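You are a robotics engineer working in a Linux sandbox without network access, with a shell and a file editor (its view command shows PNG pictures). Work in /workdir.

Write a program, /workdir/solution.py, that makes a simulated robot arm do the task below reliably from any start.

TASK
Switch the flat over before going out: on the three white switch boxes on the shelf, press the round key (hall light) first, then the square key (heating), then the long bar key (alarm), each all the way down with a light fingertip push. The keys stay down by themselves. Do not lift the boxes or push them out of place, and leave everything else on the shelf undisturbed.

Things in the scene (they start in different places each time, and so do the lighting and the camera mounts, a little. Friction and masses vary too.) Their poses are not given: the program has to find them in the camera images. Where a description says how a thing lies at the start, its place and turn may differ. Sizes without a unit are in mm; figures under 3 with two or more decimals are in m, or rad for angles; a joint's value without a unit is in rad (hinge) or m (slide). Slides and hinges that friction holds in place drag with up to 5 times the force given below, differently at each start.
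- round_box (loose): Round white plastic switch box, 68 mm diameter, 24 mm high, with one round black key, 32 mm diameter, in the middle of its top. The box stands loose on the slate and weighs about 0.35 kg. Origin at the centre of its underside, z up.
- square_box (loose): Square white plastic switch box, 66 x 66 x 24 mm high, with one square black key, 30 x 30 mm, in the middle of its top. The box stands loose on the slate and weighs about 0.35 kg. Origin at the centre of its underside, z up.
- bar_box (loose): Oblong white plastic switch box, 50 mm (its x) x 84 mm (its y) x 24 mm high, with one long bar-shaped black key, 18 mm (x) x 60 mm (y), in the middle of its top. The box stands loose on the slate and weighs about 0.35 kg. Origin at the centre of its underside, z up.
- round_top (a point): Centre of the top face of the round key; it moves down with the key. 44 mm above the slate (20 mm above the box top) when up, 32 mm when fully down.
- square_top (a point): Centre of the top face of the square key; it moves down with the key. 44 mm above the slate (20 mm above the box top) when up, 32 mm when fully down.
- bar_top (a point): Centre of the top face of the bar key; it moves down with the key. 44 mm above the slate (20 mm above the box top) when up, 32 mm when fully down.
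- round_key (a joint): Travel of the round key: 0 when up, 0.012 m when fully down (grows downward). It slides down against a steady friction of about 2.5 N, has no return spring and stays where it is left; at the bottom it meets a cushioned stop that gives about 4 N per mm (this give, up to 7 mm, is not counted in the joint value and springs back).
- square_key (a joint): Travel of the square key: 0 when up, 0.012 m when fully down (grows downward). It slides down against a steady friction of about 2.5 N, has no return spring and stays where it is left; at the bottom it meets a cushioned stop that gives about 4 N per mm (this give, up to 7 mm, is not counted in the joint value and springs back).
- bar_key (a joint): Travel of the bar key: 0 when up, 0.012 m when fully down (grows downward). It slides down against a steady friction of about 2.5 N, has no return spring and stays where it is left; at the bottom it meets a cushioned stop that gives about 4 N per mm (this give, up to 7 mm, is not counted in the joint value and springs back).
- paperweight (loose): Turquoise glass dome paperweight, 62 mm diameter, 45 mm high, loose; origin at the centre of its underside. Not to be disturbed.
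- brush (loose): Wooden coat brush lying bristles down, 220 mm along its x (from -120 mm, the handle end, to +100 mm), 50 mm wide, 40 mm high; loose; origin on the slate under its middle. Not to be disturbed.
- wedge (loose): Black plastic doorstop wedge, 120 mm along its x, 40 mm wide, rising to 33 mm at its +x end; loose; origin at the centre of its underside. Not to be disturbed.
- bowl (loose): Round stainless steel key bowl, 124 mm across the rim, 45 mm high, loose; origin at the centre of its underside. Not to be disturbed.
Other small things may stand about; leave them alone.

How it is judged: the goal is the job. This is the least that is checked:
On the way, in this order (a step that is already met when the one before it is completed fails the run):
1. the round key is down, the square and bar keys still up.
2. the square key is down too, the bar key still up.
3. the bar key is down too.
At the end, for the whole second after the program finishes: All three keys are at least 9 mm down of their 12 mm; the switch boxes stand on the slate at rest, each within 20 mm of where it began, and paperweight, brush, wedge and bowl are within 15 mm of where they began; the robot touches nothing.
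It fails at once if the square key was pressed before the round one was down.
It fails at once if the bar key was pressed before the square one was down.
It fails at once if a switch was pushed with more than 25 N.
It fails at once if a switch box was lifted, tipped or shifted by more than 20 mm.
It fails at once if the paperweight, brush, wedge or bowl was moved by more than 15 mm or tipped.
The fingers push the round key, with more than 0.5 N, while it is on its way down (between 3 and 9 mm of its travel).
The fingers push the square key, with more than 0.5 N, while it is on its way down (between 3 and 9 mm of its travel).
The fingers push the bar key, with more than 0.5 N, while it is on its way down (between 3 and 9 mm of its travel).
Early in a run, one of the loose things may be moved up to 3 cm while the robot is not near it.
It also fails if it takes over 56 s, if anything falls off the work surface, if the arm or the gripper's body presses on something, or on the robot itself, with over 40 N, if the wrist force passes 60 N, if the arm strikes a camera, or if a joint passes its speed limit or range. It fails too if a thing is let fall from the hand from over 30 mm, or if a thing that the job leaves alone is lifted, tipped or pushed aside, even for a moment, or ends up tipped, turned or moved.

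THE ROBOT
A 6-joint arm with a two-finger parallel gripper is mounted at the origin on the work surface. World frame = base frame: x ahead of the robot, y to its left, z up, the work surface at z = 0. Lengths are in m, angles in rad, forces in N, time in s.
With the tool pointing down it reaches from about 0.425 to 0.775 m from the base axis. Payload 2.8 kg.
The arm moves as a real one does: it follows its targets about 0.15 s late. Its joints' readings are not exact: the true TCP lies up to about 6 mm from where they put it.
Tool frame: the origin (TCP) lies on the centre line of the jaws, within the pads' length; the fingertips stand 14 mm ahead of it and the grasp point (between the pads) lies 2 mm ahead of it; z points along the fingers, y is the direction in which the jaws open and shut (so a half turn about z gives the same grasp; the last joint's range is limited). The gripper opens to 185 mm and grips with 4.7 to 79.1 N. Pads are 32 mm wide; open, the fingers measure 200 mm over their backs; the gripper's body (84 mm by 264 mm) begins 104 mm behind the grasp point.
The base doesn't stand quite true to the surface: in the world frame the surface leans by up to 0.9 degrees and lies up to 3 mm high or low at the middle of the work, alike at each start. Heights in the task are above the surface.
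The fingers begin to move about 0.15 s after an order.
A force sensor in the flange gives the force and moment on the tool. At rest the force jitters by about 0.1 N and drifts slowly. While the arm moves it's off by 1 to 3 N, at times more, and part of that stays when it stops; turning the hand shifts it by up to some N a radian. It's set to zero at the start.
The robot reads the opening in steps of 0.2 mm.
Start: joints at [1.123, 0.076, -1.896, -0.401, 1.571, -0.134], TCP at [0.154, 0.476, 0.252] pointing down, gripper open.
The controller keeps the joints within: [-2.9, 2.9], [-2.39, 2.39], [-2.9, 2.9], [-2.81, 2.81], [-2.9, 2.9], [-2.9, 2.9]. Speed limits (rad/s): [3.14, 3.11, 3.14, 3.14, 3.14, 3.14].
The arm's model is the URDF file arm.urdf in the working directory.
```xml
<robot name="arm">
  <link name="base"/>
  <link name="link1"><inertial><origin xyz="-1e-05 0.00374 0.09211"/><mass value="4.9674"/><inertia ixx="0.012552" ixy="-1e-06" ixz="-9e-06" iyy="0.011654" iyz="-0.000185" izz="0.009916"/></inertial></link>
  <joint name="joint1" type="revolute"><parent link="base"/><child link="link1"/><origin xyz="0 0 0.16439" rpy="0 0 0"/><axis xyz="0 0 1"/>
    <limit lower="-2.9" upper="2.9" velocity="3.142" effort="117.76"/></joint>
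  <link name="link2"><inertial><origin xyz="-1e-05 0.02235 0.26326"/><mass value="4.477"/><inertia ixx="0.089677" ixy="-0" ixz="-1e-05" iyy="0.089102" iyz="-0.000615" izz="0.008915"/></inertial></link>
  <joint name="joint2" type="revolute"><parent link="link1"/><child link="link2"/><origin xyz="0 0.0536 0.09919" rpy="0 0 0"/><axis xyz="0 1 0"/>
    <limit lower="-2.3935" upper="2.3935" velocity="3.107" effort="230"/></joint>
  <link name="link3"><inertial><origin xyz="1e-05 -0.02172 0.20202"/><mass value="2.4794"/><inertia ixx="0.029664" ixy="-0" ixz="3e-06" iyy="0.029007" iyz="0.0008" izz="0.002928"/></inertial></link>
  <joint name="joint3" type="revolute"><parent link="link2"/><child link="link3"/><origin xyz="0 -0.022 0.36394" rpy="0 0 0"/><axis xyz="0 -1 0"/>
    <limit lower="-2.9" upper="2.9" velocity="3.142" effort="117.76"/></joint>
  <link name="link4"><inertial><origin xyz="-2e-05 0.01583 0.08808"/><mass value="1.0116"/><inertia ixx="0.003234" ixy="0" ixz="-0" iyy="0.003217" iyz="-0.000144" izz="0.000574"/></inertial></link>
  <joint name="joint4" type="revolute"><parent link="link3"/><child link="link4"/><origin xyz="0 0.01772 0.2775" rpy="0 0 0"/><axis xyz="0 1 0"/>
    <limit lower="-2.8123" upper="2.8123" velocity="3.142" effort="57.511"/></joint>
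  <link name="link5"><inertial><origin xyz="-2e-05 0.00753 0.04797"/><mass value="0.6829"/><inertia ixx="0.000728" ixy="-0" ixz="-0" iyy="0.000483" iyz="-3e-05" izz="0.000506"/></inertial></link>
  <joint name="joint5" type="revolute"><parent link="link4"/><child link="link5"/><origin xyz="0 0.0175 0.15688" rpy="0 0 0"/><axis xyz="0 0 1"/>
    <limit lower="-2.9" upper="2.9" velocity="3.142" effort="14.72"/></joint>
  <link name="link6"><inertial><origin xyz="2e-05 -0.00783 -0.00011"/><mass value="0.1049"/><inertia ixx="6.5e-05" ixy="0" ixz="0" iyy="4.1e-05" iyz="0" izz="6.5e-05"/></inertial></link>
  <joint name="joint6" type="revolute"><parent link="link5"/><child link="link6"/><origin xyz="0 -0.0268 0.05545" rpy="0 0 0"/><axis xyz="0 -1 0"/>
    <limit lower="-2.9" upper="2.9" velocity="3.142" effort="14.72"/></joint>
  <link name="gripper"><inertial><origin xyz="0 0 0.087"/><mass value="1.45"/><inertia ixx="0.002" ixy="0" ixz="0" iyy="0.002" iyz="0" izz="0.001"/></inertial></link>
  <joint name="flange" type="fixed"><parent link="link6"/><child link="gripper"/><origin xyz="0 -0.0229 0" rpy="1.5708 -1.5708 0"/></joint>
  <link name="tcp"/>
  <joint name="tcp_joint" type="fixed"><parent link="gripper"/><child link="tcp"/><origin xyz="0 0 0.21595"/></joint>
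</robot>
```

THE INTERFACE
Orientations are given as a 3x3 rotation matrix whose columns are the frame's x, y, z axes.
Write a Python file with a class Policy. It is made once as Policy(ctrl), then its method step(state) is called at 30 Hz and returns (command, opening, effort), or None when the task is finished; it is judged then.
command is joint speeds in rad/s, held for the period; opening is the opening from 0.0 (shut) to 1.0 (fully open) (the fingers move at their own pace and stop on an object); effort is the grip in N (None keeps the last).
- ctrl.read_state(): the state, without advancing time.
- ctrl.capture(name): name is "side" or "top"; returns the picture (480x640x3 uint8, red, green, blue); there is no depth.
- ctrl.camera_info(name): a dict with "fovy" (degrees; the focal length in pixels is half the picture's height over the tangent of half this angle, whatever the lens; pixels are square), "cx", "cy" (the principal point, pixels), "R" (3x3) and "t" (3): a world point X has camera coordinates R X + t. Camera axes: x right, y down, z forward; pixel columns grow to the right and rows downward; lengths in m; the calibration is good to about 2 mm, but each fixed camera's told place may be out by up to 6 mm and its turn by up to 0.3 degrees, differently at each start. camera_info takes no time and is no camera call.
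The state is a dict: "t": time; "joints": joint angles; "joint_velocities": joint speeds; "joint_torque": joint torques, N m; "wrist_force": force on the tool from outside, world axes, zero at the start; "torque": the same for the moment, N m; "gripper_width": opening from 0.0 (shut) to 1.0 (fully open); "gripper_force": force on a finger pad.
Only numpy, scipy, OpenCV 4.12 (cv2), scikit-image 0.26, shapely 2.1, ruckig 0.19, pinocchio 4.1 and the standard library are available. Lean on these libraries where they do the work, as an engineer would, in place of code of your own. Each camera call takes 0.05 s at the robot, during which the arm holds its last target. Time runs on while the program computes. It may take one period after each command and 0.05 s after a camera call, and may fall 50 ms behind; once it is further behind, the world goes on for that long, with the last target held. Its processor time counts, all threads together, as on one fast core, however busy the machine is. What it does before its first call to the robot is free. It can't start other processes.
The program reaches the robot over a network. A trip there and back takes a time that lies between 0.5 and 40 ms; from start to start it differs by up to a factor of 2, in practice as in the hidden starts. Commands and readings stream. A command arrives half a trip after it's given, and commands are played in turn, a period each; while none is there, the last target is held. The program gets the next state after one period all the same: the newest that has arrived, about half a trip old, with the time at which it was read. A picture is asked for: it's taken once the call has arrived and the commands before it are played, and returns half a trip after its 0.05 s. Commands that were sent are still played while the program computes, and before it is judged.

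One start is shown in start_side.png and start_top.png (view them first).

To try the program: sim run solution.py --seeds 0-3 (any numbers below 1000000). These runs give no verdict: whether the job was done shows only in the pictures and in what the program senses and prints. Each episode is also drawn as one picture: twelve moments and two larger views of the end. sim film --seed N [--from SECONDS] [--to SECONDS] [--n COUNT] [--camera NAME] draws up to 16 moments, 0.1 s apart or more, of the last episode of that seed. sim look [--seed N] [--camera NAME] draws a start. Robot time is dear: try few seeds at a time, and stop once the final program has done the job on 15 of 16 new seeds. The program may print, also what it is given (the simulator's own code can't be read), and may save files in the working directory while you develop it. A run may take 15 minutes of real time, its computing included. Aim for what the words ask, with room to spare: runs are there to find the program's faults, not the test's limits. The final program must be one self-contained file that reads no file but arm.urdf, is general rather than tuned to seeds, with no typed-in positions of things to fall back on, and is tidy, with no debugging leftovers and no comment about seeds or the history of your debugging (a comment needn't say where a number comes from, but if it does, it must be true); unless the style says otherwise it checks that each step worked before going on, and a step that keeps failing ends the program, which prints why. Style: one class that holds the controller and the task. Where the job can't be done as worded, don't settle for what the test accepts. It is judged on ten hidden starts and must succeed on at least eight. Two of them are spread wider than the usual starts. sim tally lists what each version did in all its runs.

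View /workdir/start_side.png

View /workdir/start_top.png

```bash
cd /workdir; ls -la; sim --help; sim run --help; sim look --help; sim film --help; nproc; python3 -V
```

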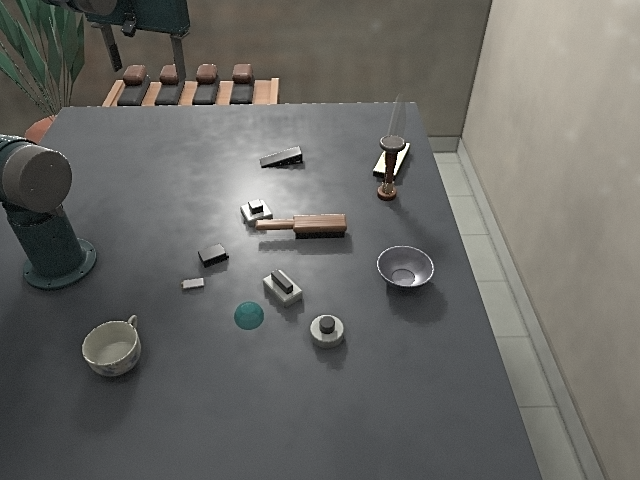

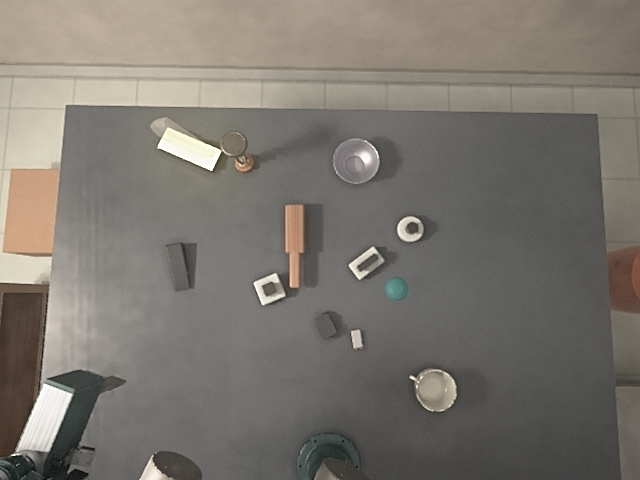

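```text
total 768
drwxr-xr-x  3 agent agent   4096 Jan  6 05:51 .
drwxr-xr-x 23 root  root    4096 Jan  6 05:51 ..
-rw-r--r--  1 agent agent   3038 Jan  1  1970 arm.urdf
drwxr-xr-x  2 agent agent   4096 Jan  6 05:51 pics
-rw-r--r--  1 agent agent 397289 Jan  1  1970 start_side.png
-rw-r--r--  1 agent agent 372345 Jan  1  1970 start_top.png
usage: sim [-h] {run,look,film,tally} ...

positional arguments:
  {run,look,film,tally}

options:
  -h, --help            show this help message and exit
usage: sim run [-h] [--seeds SEEDS] [--film] program

positional arguments:
  program

options:
  -h, --help     show this help message and exit
  --seeds SEEDS
  --film
usage: sim look [-h] [--seed SEED] [--camera CAMERA]

options:
  -h, --help       show this help message and exit
  --seed SEED
  --camera CAMERA
usage: sim film [-h] [--seed SEED] [--from START] [--to STOP] [--n N]
                [--camera CAMERA]

options:
  -h, --help       show this help message and exit
  --seed SEED
  --from START
  --to STOP
  --n N
  --camera CAMERA
4
Python 3.13.15
```

```bash
cd /workdir; cat arm.urdf | head -50; for s in 0 1 2 3; do sim look --seed $s; done; ls -la pics; sim tally
```

```text
<robot name="arm">
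  <link name="base"/>
  <link name="link1"><inertial><origin xyz="-1e-05 0.00374 0.09211"/><mass value="4.9674"/><inertia ixx="0.012552" ixy="-1e-06" ixz="-9e-06" iyy="0.011654" iyz="-0.000185" izz="0.009916"/></inertial></link>
  <joint name="joint1" type="revolute"><parent link="base"/><child link="link1"/><origin xyz="0 0 0.16439" rpy="0 0 0"/><axis xyz="0 0 1"/>
    <limit lower="-2.9" upper="2.9" velocity="3.142" effort="117.76"/></joint>
  <link name="link2"><inertial><origin xyz="-1e-05 0.02235 0.26326"/><mass value="4.477"/><inertia ixx="0.089677" ixy="-0" ixz="-1e-05" iyy="0.089102" iyz="-0.000615" izz="0.008915"/></inertial></link>
  <joint name="joint2" type="revolute"><parent link="link1"/><child link="link2"/><origin xyz="0 0.0536 0.09919" rpy="0 0 0"/><axis xyz="0 1 0"/>
    <limit lower="-2.3935" upper="2.3935" velocity="3.107" effort="230"/></joint>
  <link name="link3"><inertial><origin xyz="1e-05 -0.02172 0.20202"/><mass value="2.4794"/><inertia ixx="0.029664" ixy="-0" ixz="3e-06" iyy="0.029007" iyz="0.0008" izz="0.002928"/></inertial></link>
  <joint name="joint3" type="revolute"><parent link="link2"/><child link="link3"/><origin xyz="0 -0.022 0.36394" rpy="0 0 0"/><axis xyz="0 -1 0"/>
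    <limit lower="-2.9" upper="2.9" velocity="3.142" effort="117.76"/></joint>
  <link name="link4"><inertial><origin xyz="-2e-05 0.01583 0.08808"/><mass value="1.0116"/><inertia ixx="0.003234" ixy="0" ixz="-0" iyy="0.003217" iyz="-0.000144" izz="0.000574"/></inertial></link>
  <joint name="joint4" type="revolute"><parent link="link3"/><child link="link4"/><origin xyz="0 0.01772 0.2775" rpy="0 0 0"/><axis xyz="0 1 0"/>
    <limit lower="-2.8123" upper="2.8123" velocity="3.142" effort="57.511"/></joint>
  <link name="link5"><inertial><origin xyz="-2e-05 0.00753 0.04797"/><mass value="0.6829"/><inertia ixx="0.000728" ixy="-0" ixz="-0" iyy="0.000483" iyz="-3e-05" izz="0.000506"/></inertial></link>
  <joint name="joint5" type="revolute"><parent link="link4"/><child link="link5"/><origin xyz="0 0.0175 0.15688" rpy="0 0 0"/><axis xyz="0 0 1"/>
    <limit lower="-2.9" upper="2.9" velocity="3.142" effort="14.72"/></joint>
  <link name="link6"><inertial><origin xyz="2e-05 -0.00783 -0.00011"/><mass value="0.1049"/><inertia ixx="6.5e-05" ixy="0" ixz="0" iyy="4.1e-05" iyz="0" izz="6.5e-05"/></inertial></link>
  <joint name="joint6" type="revolute"><parent link="link5"/><child link="link6"/><origin xyz="0 -0.0268 0.05545" rpy="0 0 0"/><axis xyz="0 -1 0"/>
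    <limit lower="-2.9" upper="2.9" velocity="3.142" effort="14.72"/></joint>
  <link name="gripper"><inertial><origin xyz="0 0 0.087"/><mass value="1.45"/><inertia ixx="0.002" ixy="0" ixz="0" iyy="0.002" iyz="0" izz="0.001"/></inertial></link>
  <joint name="flange" type="fixed"><parent link="link6"/><child link="gripper"/><origin xyz="0 -0.0229 0" rpy="1.5708 -1.5708 0"/></joint>
  <link name="tcp"/>
  <joint name="tcp_joint" type="fixed"><parent link="gripper"/><child link="tcp"/><origin xyz="0 0 0.21595"/></joint>
</robot>picture: /workdir/pics/look_1.png
picture: /workdir/pics/look_2.png
picture: /workdir/pics/look_3.png
picture: /workdir/pics/look_4.png
total 1584
drwxr-xr-x 2 agent agent   4096 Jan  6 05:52 .
drwxr-xr-x 3 agent agent   4096 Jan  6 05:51 ..
-rw-r--r-- 1 agent agent 400945 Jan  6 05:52 look_1.png
-rw-r--r-- 1 agent agent 400204 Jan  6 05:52 look_2.png
-rw-r--r-- 1 agent agent 402813 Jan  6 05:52 look_3.png
-rw-r--r-- 1 agent agent 401576 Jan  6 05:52 look_4.png
no runs yet
```

```bash
cd /workdir; for s in 0 1 2 3 4 5 6 7; do sim look --seed $s --camera top; done; python3 -c "
import cv2,numpy as np
ims=[cv2.imread(f'pics/look_{i}.png') for i in range(1,13)]
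print([i.shape for i in ims])
cv2.imwrite('m1.png',np.vstack([np.hstack(ims[0:2]),np.hstack(ims[2:4])]))
cv2.imwrite('m2.png',np.vstack([np.hstack(ims[4:6]),np.hstack(ims[6:8])]))
cv2.imwrite('m3.png',np.vstack([np.hstack(ims[8:10]),np.hstack(ims[10:12])]))
"
```

View /workdir/m1.png

View /workdir/m2.png

View /workdir/m3.png

```text
picture: /workdir/pics/look_5.png
picture: /workdir/pics/look_6.png
picture: /workdir/pics/look_7.png
picture: /workdir/pics/look_8.png
picture: /workdir/pics/look_9.png
picture: /workdir/pics/look_10.png
picture: /workdir/pics/look_11.png
picture: /workdir/pics/look_12.png
[(480, 640, 3), (480, 640, 3), (480, 640, 3), (480, 640, 3), (480, 640, 3), (480, 640, 3), (480, 640, 3), (480, 640, 3), (480, 640, 3), (480, 640, 3), (480, 640, 3), (480, 640, 3)]
```

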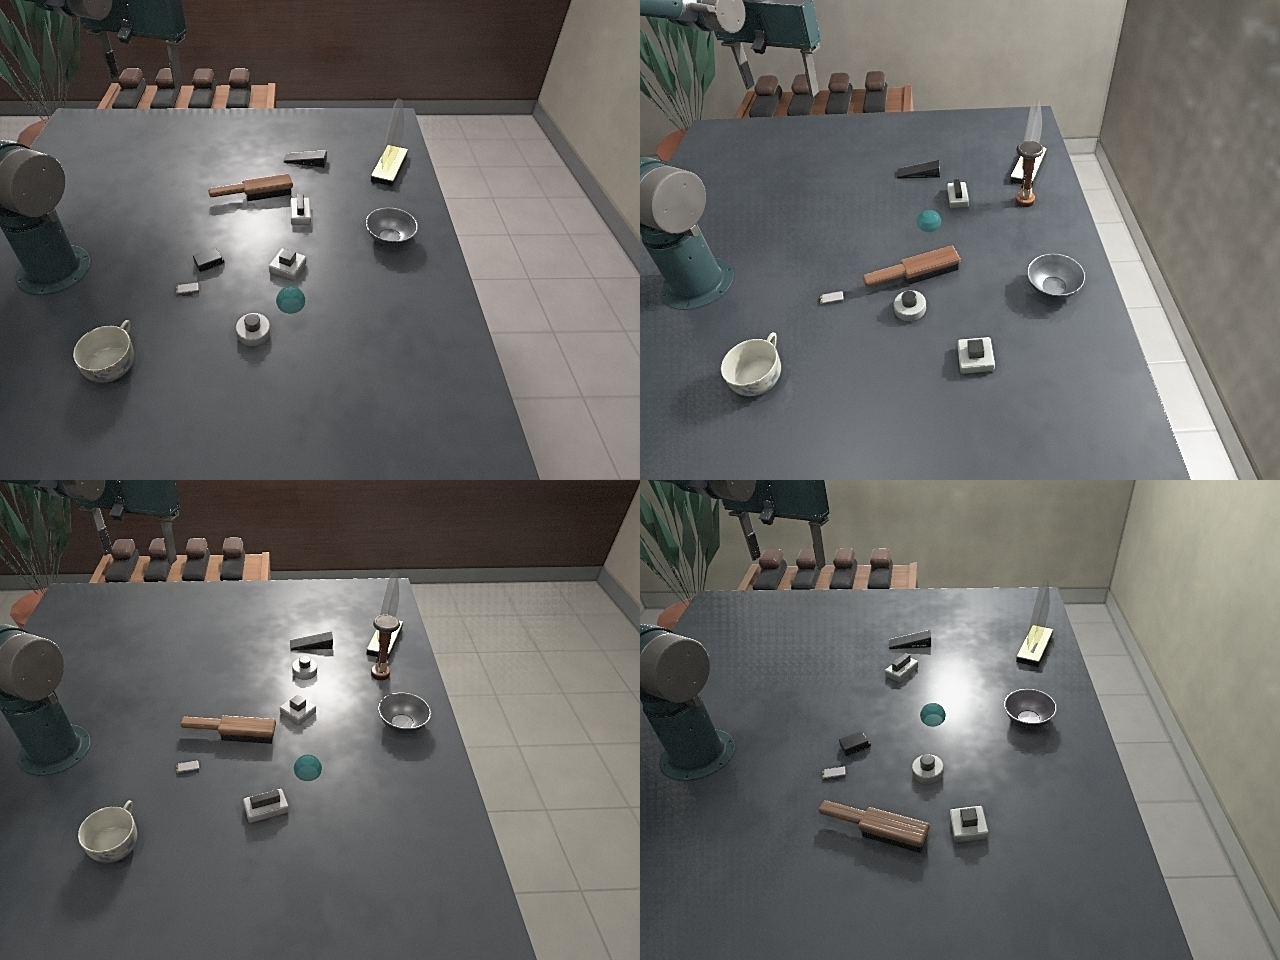

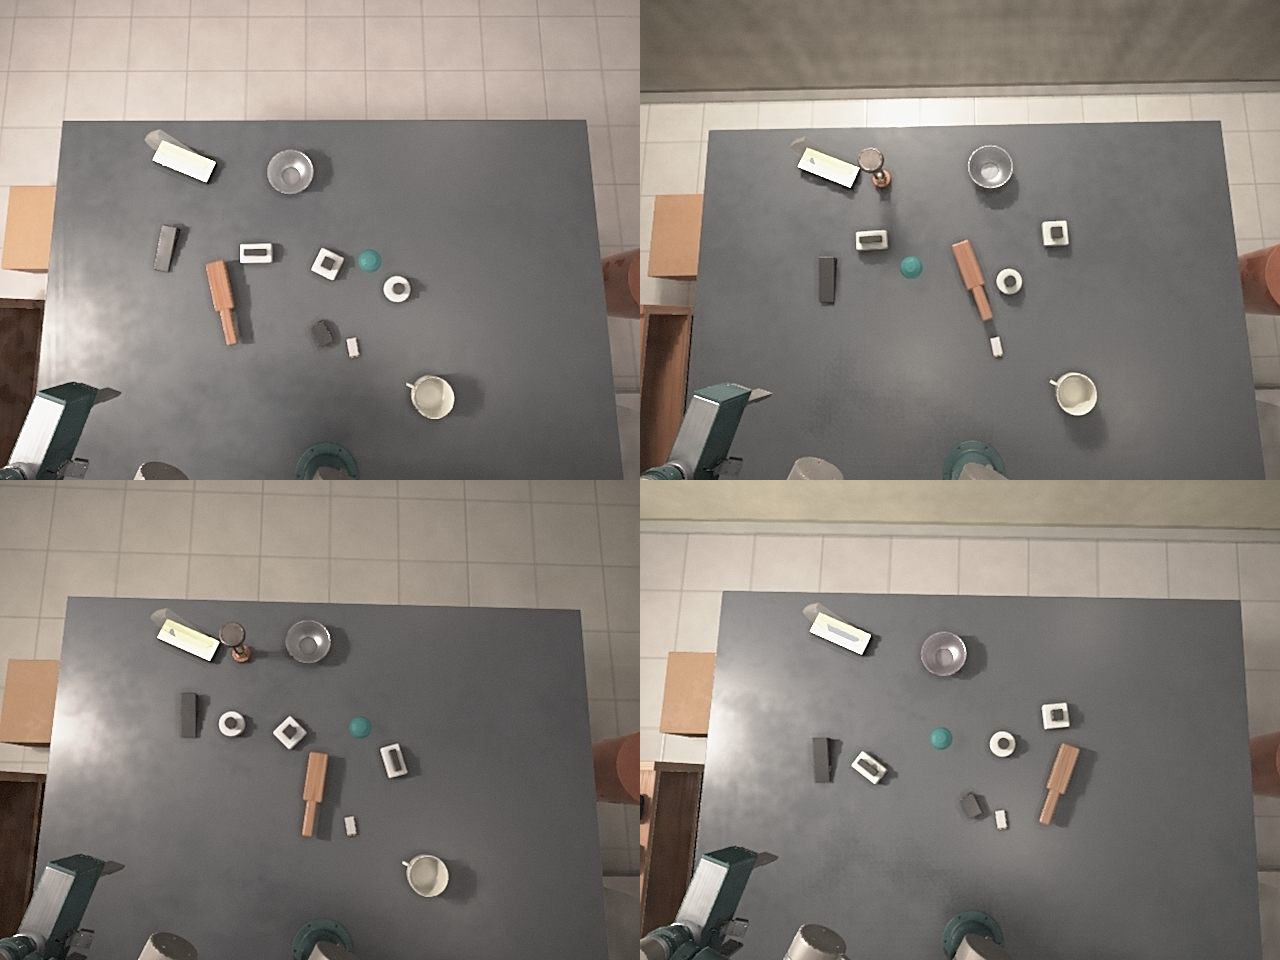

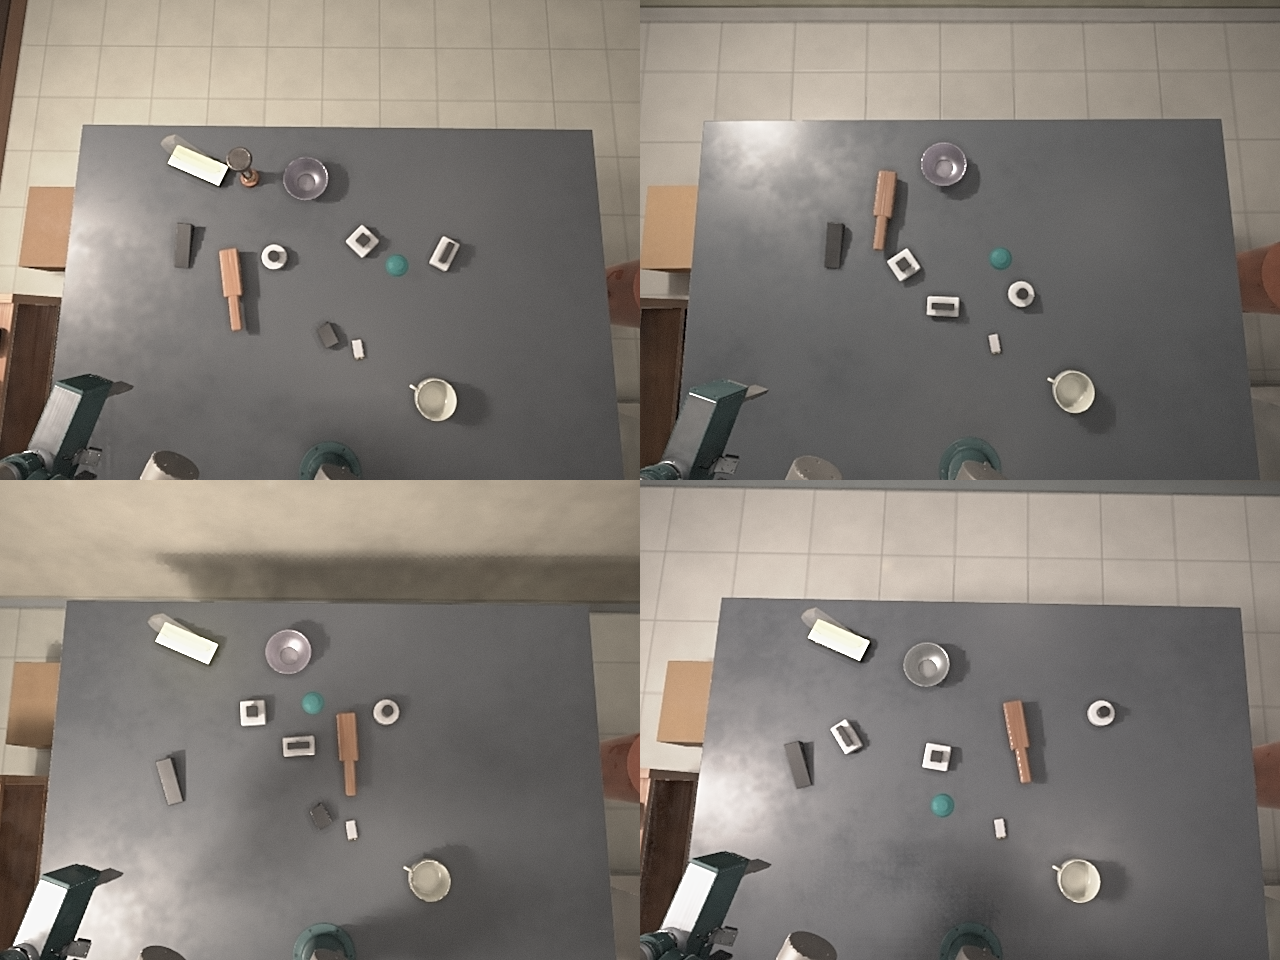

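```bash
cd /workdir; mkdir -p data; cat > probe.py <<'E'
import numpy as np, pickle, os
class Policy:
    def __init__(s, ctrl): s.c=ctrl
    def step(s, st):
        d={n:(s.c.capture(n), s.c.camera_info(n)) for n in ("top","side")}
        d['state']=st
        import hashlib
        h=hashlib.md5(np.asarray(d['top'][1]['t']).tobytes()).hexdigest()[:6]
        pickle.dump(d,open(f'data/start_{h}.pkl','wb'))
        for n in ("top","side"):
            i=d[n][1]; print(h,n,{k:v for k,v in i.items() if k not in 'Rt'}, np.round(-np.array(i['R']).T@np.array(i['t']),3), np.round(np.array(i['R'])[2],3))
        return None
E
time sim run probe.py --seeds 0-11; ls data pics
```

```text
seed 0: ran (1.41 s)
  peaks (forces smoothed over 0.04 s; joint_speed as a share of its limit): {'wrist_N': 0.02, 'joint_speed': 0.0}
  printed:
    9076fc top {'fovy': 57.27705628843071, 'cx': 322.9505013266486, 'cy': 241.14043267685653} [ 0.426 -0.002  1.189] [ 0.147  0.008 -0.989]
    9076fc side {'fovy': 50.63530297542744, 'cx': 314.59615198001546, 'cy': 244.6079343766404} [ 0.577 -0.831  0.825] [ 0.015  0.738 -0.674]
seed 1: ran (1.41 s)
  peaks (forces smoothed over 0.04 s; joint_speed as a share of its limit): {'wrist_N': 0.02, 'joint_speed': 0.0}
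  printed:
    bebb8a top {'fovy': 57.27705628843071, 'cx': 322.9505013266486, 'cy': 241.14043267685653} [0.408 0.008 1.21 ] [ 0.155  0.011 -0.988]
    bebb8a side {'fovy': 50.63530297542744, 'cx': 314.59615198001546, 'cy': 244.6079343766404} [ 0.577 -0.817  0.84 ] [ 0.013  0.73  -0.683]
seed 2: ran (1.41 s)
  peaks (forces smoothed over 0.04 s; joint_speed as a share of its limit): {'wrist_N': 0.02, 'joint_speed': 0.0}
  printed:
    7d89c4 top {'fovy': 57.27705628843071, 'cx': 322.9505013266486, 'cy': 241.14043267685653} [0.42  0.025 1.215] [ 0.151 -0.014 -0.988]
    7d89c4 side {'fovy': 50.63530297542744, 'cx': 314.59615198001546, 'cy': 244.6079343766404} [ 0.573 -0.813  0.862] [ 0.028  0.712 -0.702]
seed 3: ran (1.41 s)
  peaks (forces smoothed over 0.04 s; joint_speed as a share of its limit): {'wrist_N': 0.02, 'joint_speed': 0.0}
  printed:
    8c9d07 top {'fovy': 57.27705628843071, 'cx': 322.9505013266486, 'cy': 241.14043267685653} [0.433 0.008 1.216] [ 0.121  0.021 -0.992]
    8c9d07 side {'fovy': 50.63530297542744, 'cx': 314.59615198001546, 'cy': 244.6079343766404} [ 0.557 -0.807  0.827] [ 0.022  0.73  -0.683]
seed 4: ran (1.41 s)
  peaks (forces smoothed over 0.04 s; joint_speed as a share of its limit): {'wrist_N': 0.02, 'joint_speed': 0.0}
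  printed:
    93a253 top {'fovy': 57.27705628843071, 'cx': 322.9505013266486, 'cy': 241.14043267685653} [ 0.409 -0.005  1.213] [ 0.157  0.026 -0.987]
    93a253 side {'fovy': 50.63530297542744, 'cx': 314.59615198001546, 'cy': 244.6079343766404} [ 0.593 -0.844  0.854] [-0.023  0.733 -0.68 ]
seed 5: ran (1.41 s)
  peaks (forces smoothed over 0.04 s; joint_speed as a share of its limit): {'wrist_N': 0.02, 'joint_speed': 0.0}
  printed:
    3dc747 top {'fovy': 57.27705628843071, 'cx': 322.9505013266486, 'cy': 241.14043267685653} [0.418 0.02  1.201] [ 0.142 -0.008 -0.99 ]
    3dc747 side {'fovy': 50.63530297542744, 'cx': 314.59615198001546, 'cy': 244.6079343766404} [ 0.56  -0.82   0.846] [ 0.021  0.738 -0.675]
seed 6: ran (1.41 s)
  peaks (forces smoothed over 0.04 s; joint_speed as a share of its limit): {'wrist_N': 0.02, 'joint_speed': 0.0}
  printed:
    bcc7cf top {'fovy': 57.27705628843071, 'cx': 322.9505013266486, 'cy': 241.14043267685653} [ 0.445 -0.006  1.203] [ 0.131  0.009 -0.991]
    bcc7cf side {'fovy': 50.63530297542744, 'cx': 314.59615198001546, 'cy': 244.6079343766404} [ 0.577 -0.83   0.839] [ 0.002  0.741 -0.671]
seed 7: ran (1.41 s)
  peaks (forces smoothed over 0.04 s; joint_speed as a share of its limit): {'wrist_N': 0.02, 'joint_speed': 0.0}
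  printed:
    f4cc70 top {'fovy': 57.27705628843071, 'cx': 322.9505013266486, 'cy': 241.14043267685653} [ 4.050e-01 -1.000e-03  1.194e+00] [ 0.159  0.028 -0.987]
    f4cc70 side {'fovy': 50.63530297542744, 'cx': 314.59615198001546, 'cy': 244.6079343766404} [ 0.559 -0.835  0.846] [ 0.011  0.733 -0.68 ]
seed 8: ran (1.41 s)
  peaks (forces smoothed over 0.04 s; joint_speed as a share of its limit): {'wrist_N': 0.02, 'joint_speed': 0.0}
  printed:
    65ce3e top {'fovy': 57.27705628843071, 'cx': 322.9505013266486, 'cy': 241.14043267685653} [0.44  0.017 1.206] [ 0.13  -0.014 -0.991]
    65ce3e side {'fovy': 50.63530297542744, 'cx': 314.59615198001546, 'cy': 244.6079343766404} [ 0.592 -0.83   0.864] [ 0.     0.73  -0.683]
seed 9: ran (1.41 s)
  peaks (forces smoothed over 0.04 s; joint_speed as a share of its limit): {'wrist_N': 0.02, 'joint_speed': 0.0}
  printed:
    0b60aa top {'fovy': 57.27705628843071, 'cx': 322.9505013266486, 'cy': 241.14043267685653} [0.419 0.007 1.214] [ 0.155  0.006 -0.988]
    0b60aa side {'fovy': 50.63530297542744, 'cx': 314.59615198001546, 'cy': 244.6079343766404} [ 0.591 -0.815  0.848] [ 0.006  0.729 -0.685]
seed 10: ran (1.41 s)
  peaks (forces smoothed over 0.04 s; joint_speed as a share of its limit): {'wrist_N': 0.02, 'joint_speed': 0.0}
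  printed:
    dd2d36 top {'fovy': 57.27705628843071, 'cx': 322.9505013266486, 'cy': 241.14043267685653} [ 0.445 -0.002  1.22 ] [ 0.107  0.004 -0.994]
    dd2d36 side {'fovy': 50.63530297542744, 'cx': 314.59615198001546, 'cy': 244.6079343766404} [ 0.595 -0.812  0.864] [ 0.001  0.724 -0.69 ]
seed 11: ran (1.41 s)
  peaks (forces smoothed over 0.04 s; joint_speed as a share of its limit): {'wrist_N': 0.02, 'joint_speed': 0.0}
  printed:
    061041 top {'fovy': 57.27705628843071, 'cx': 322.9505013266486, 'cy': 241.14043267685653} [ 0.415 -0.     1.22 ] [ 0.147  0.024 -0.989]
    061041 side {'fovy': 50.63530297542744, 'cx': 314.59615198001546, 'cy': 244.6079343766404} [ 0.584 -0.833  0.868] [-0.014  0.731 -0.682]
12 run
data:
start_061041.pkl
start_0b60aa.pkl
start_3dc747.pkl
start_65ce3e.pkl
start_7d89c4.pkl
start_8c9d07.pkl
start_9076fc.pkl
start_93a253.pkl
start_bcc7cf.pkl
start_bebb8a.pkl
start_dd2d36.pkl
start_f4cc70.pkl

pics:
look_1.png
look_10.png
look_11.png
look_12.png
look_2.png
look_3.png
look_4.png
look_5.png
look_6.png
look_7.png
look_8.png
look_9.png

real	0m8.715s
user	0m0.031s
sys	0m0.005s
```

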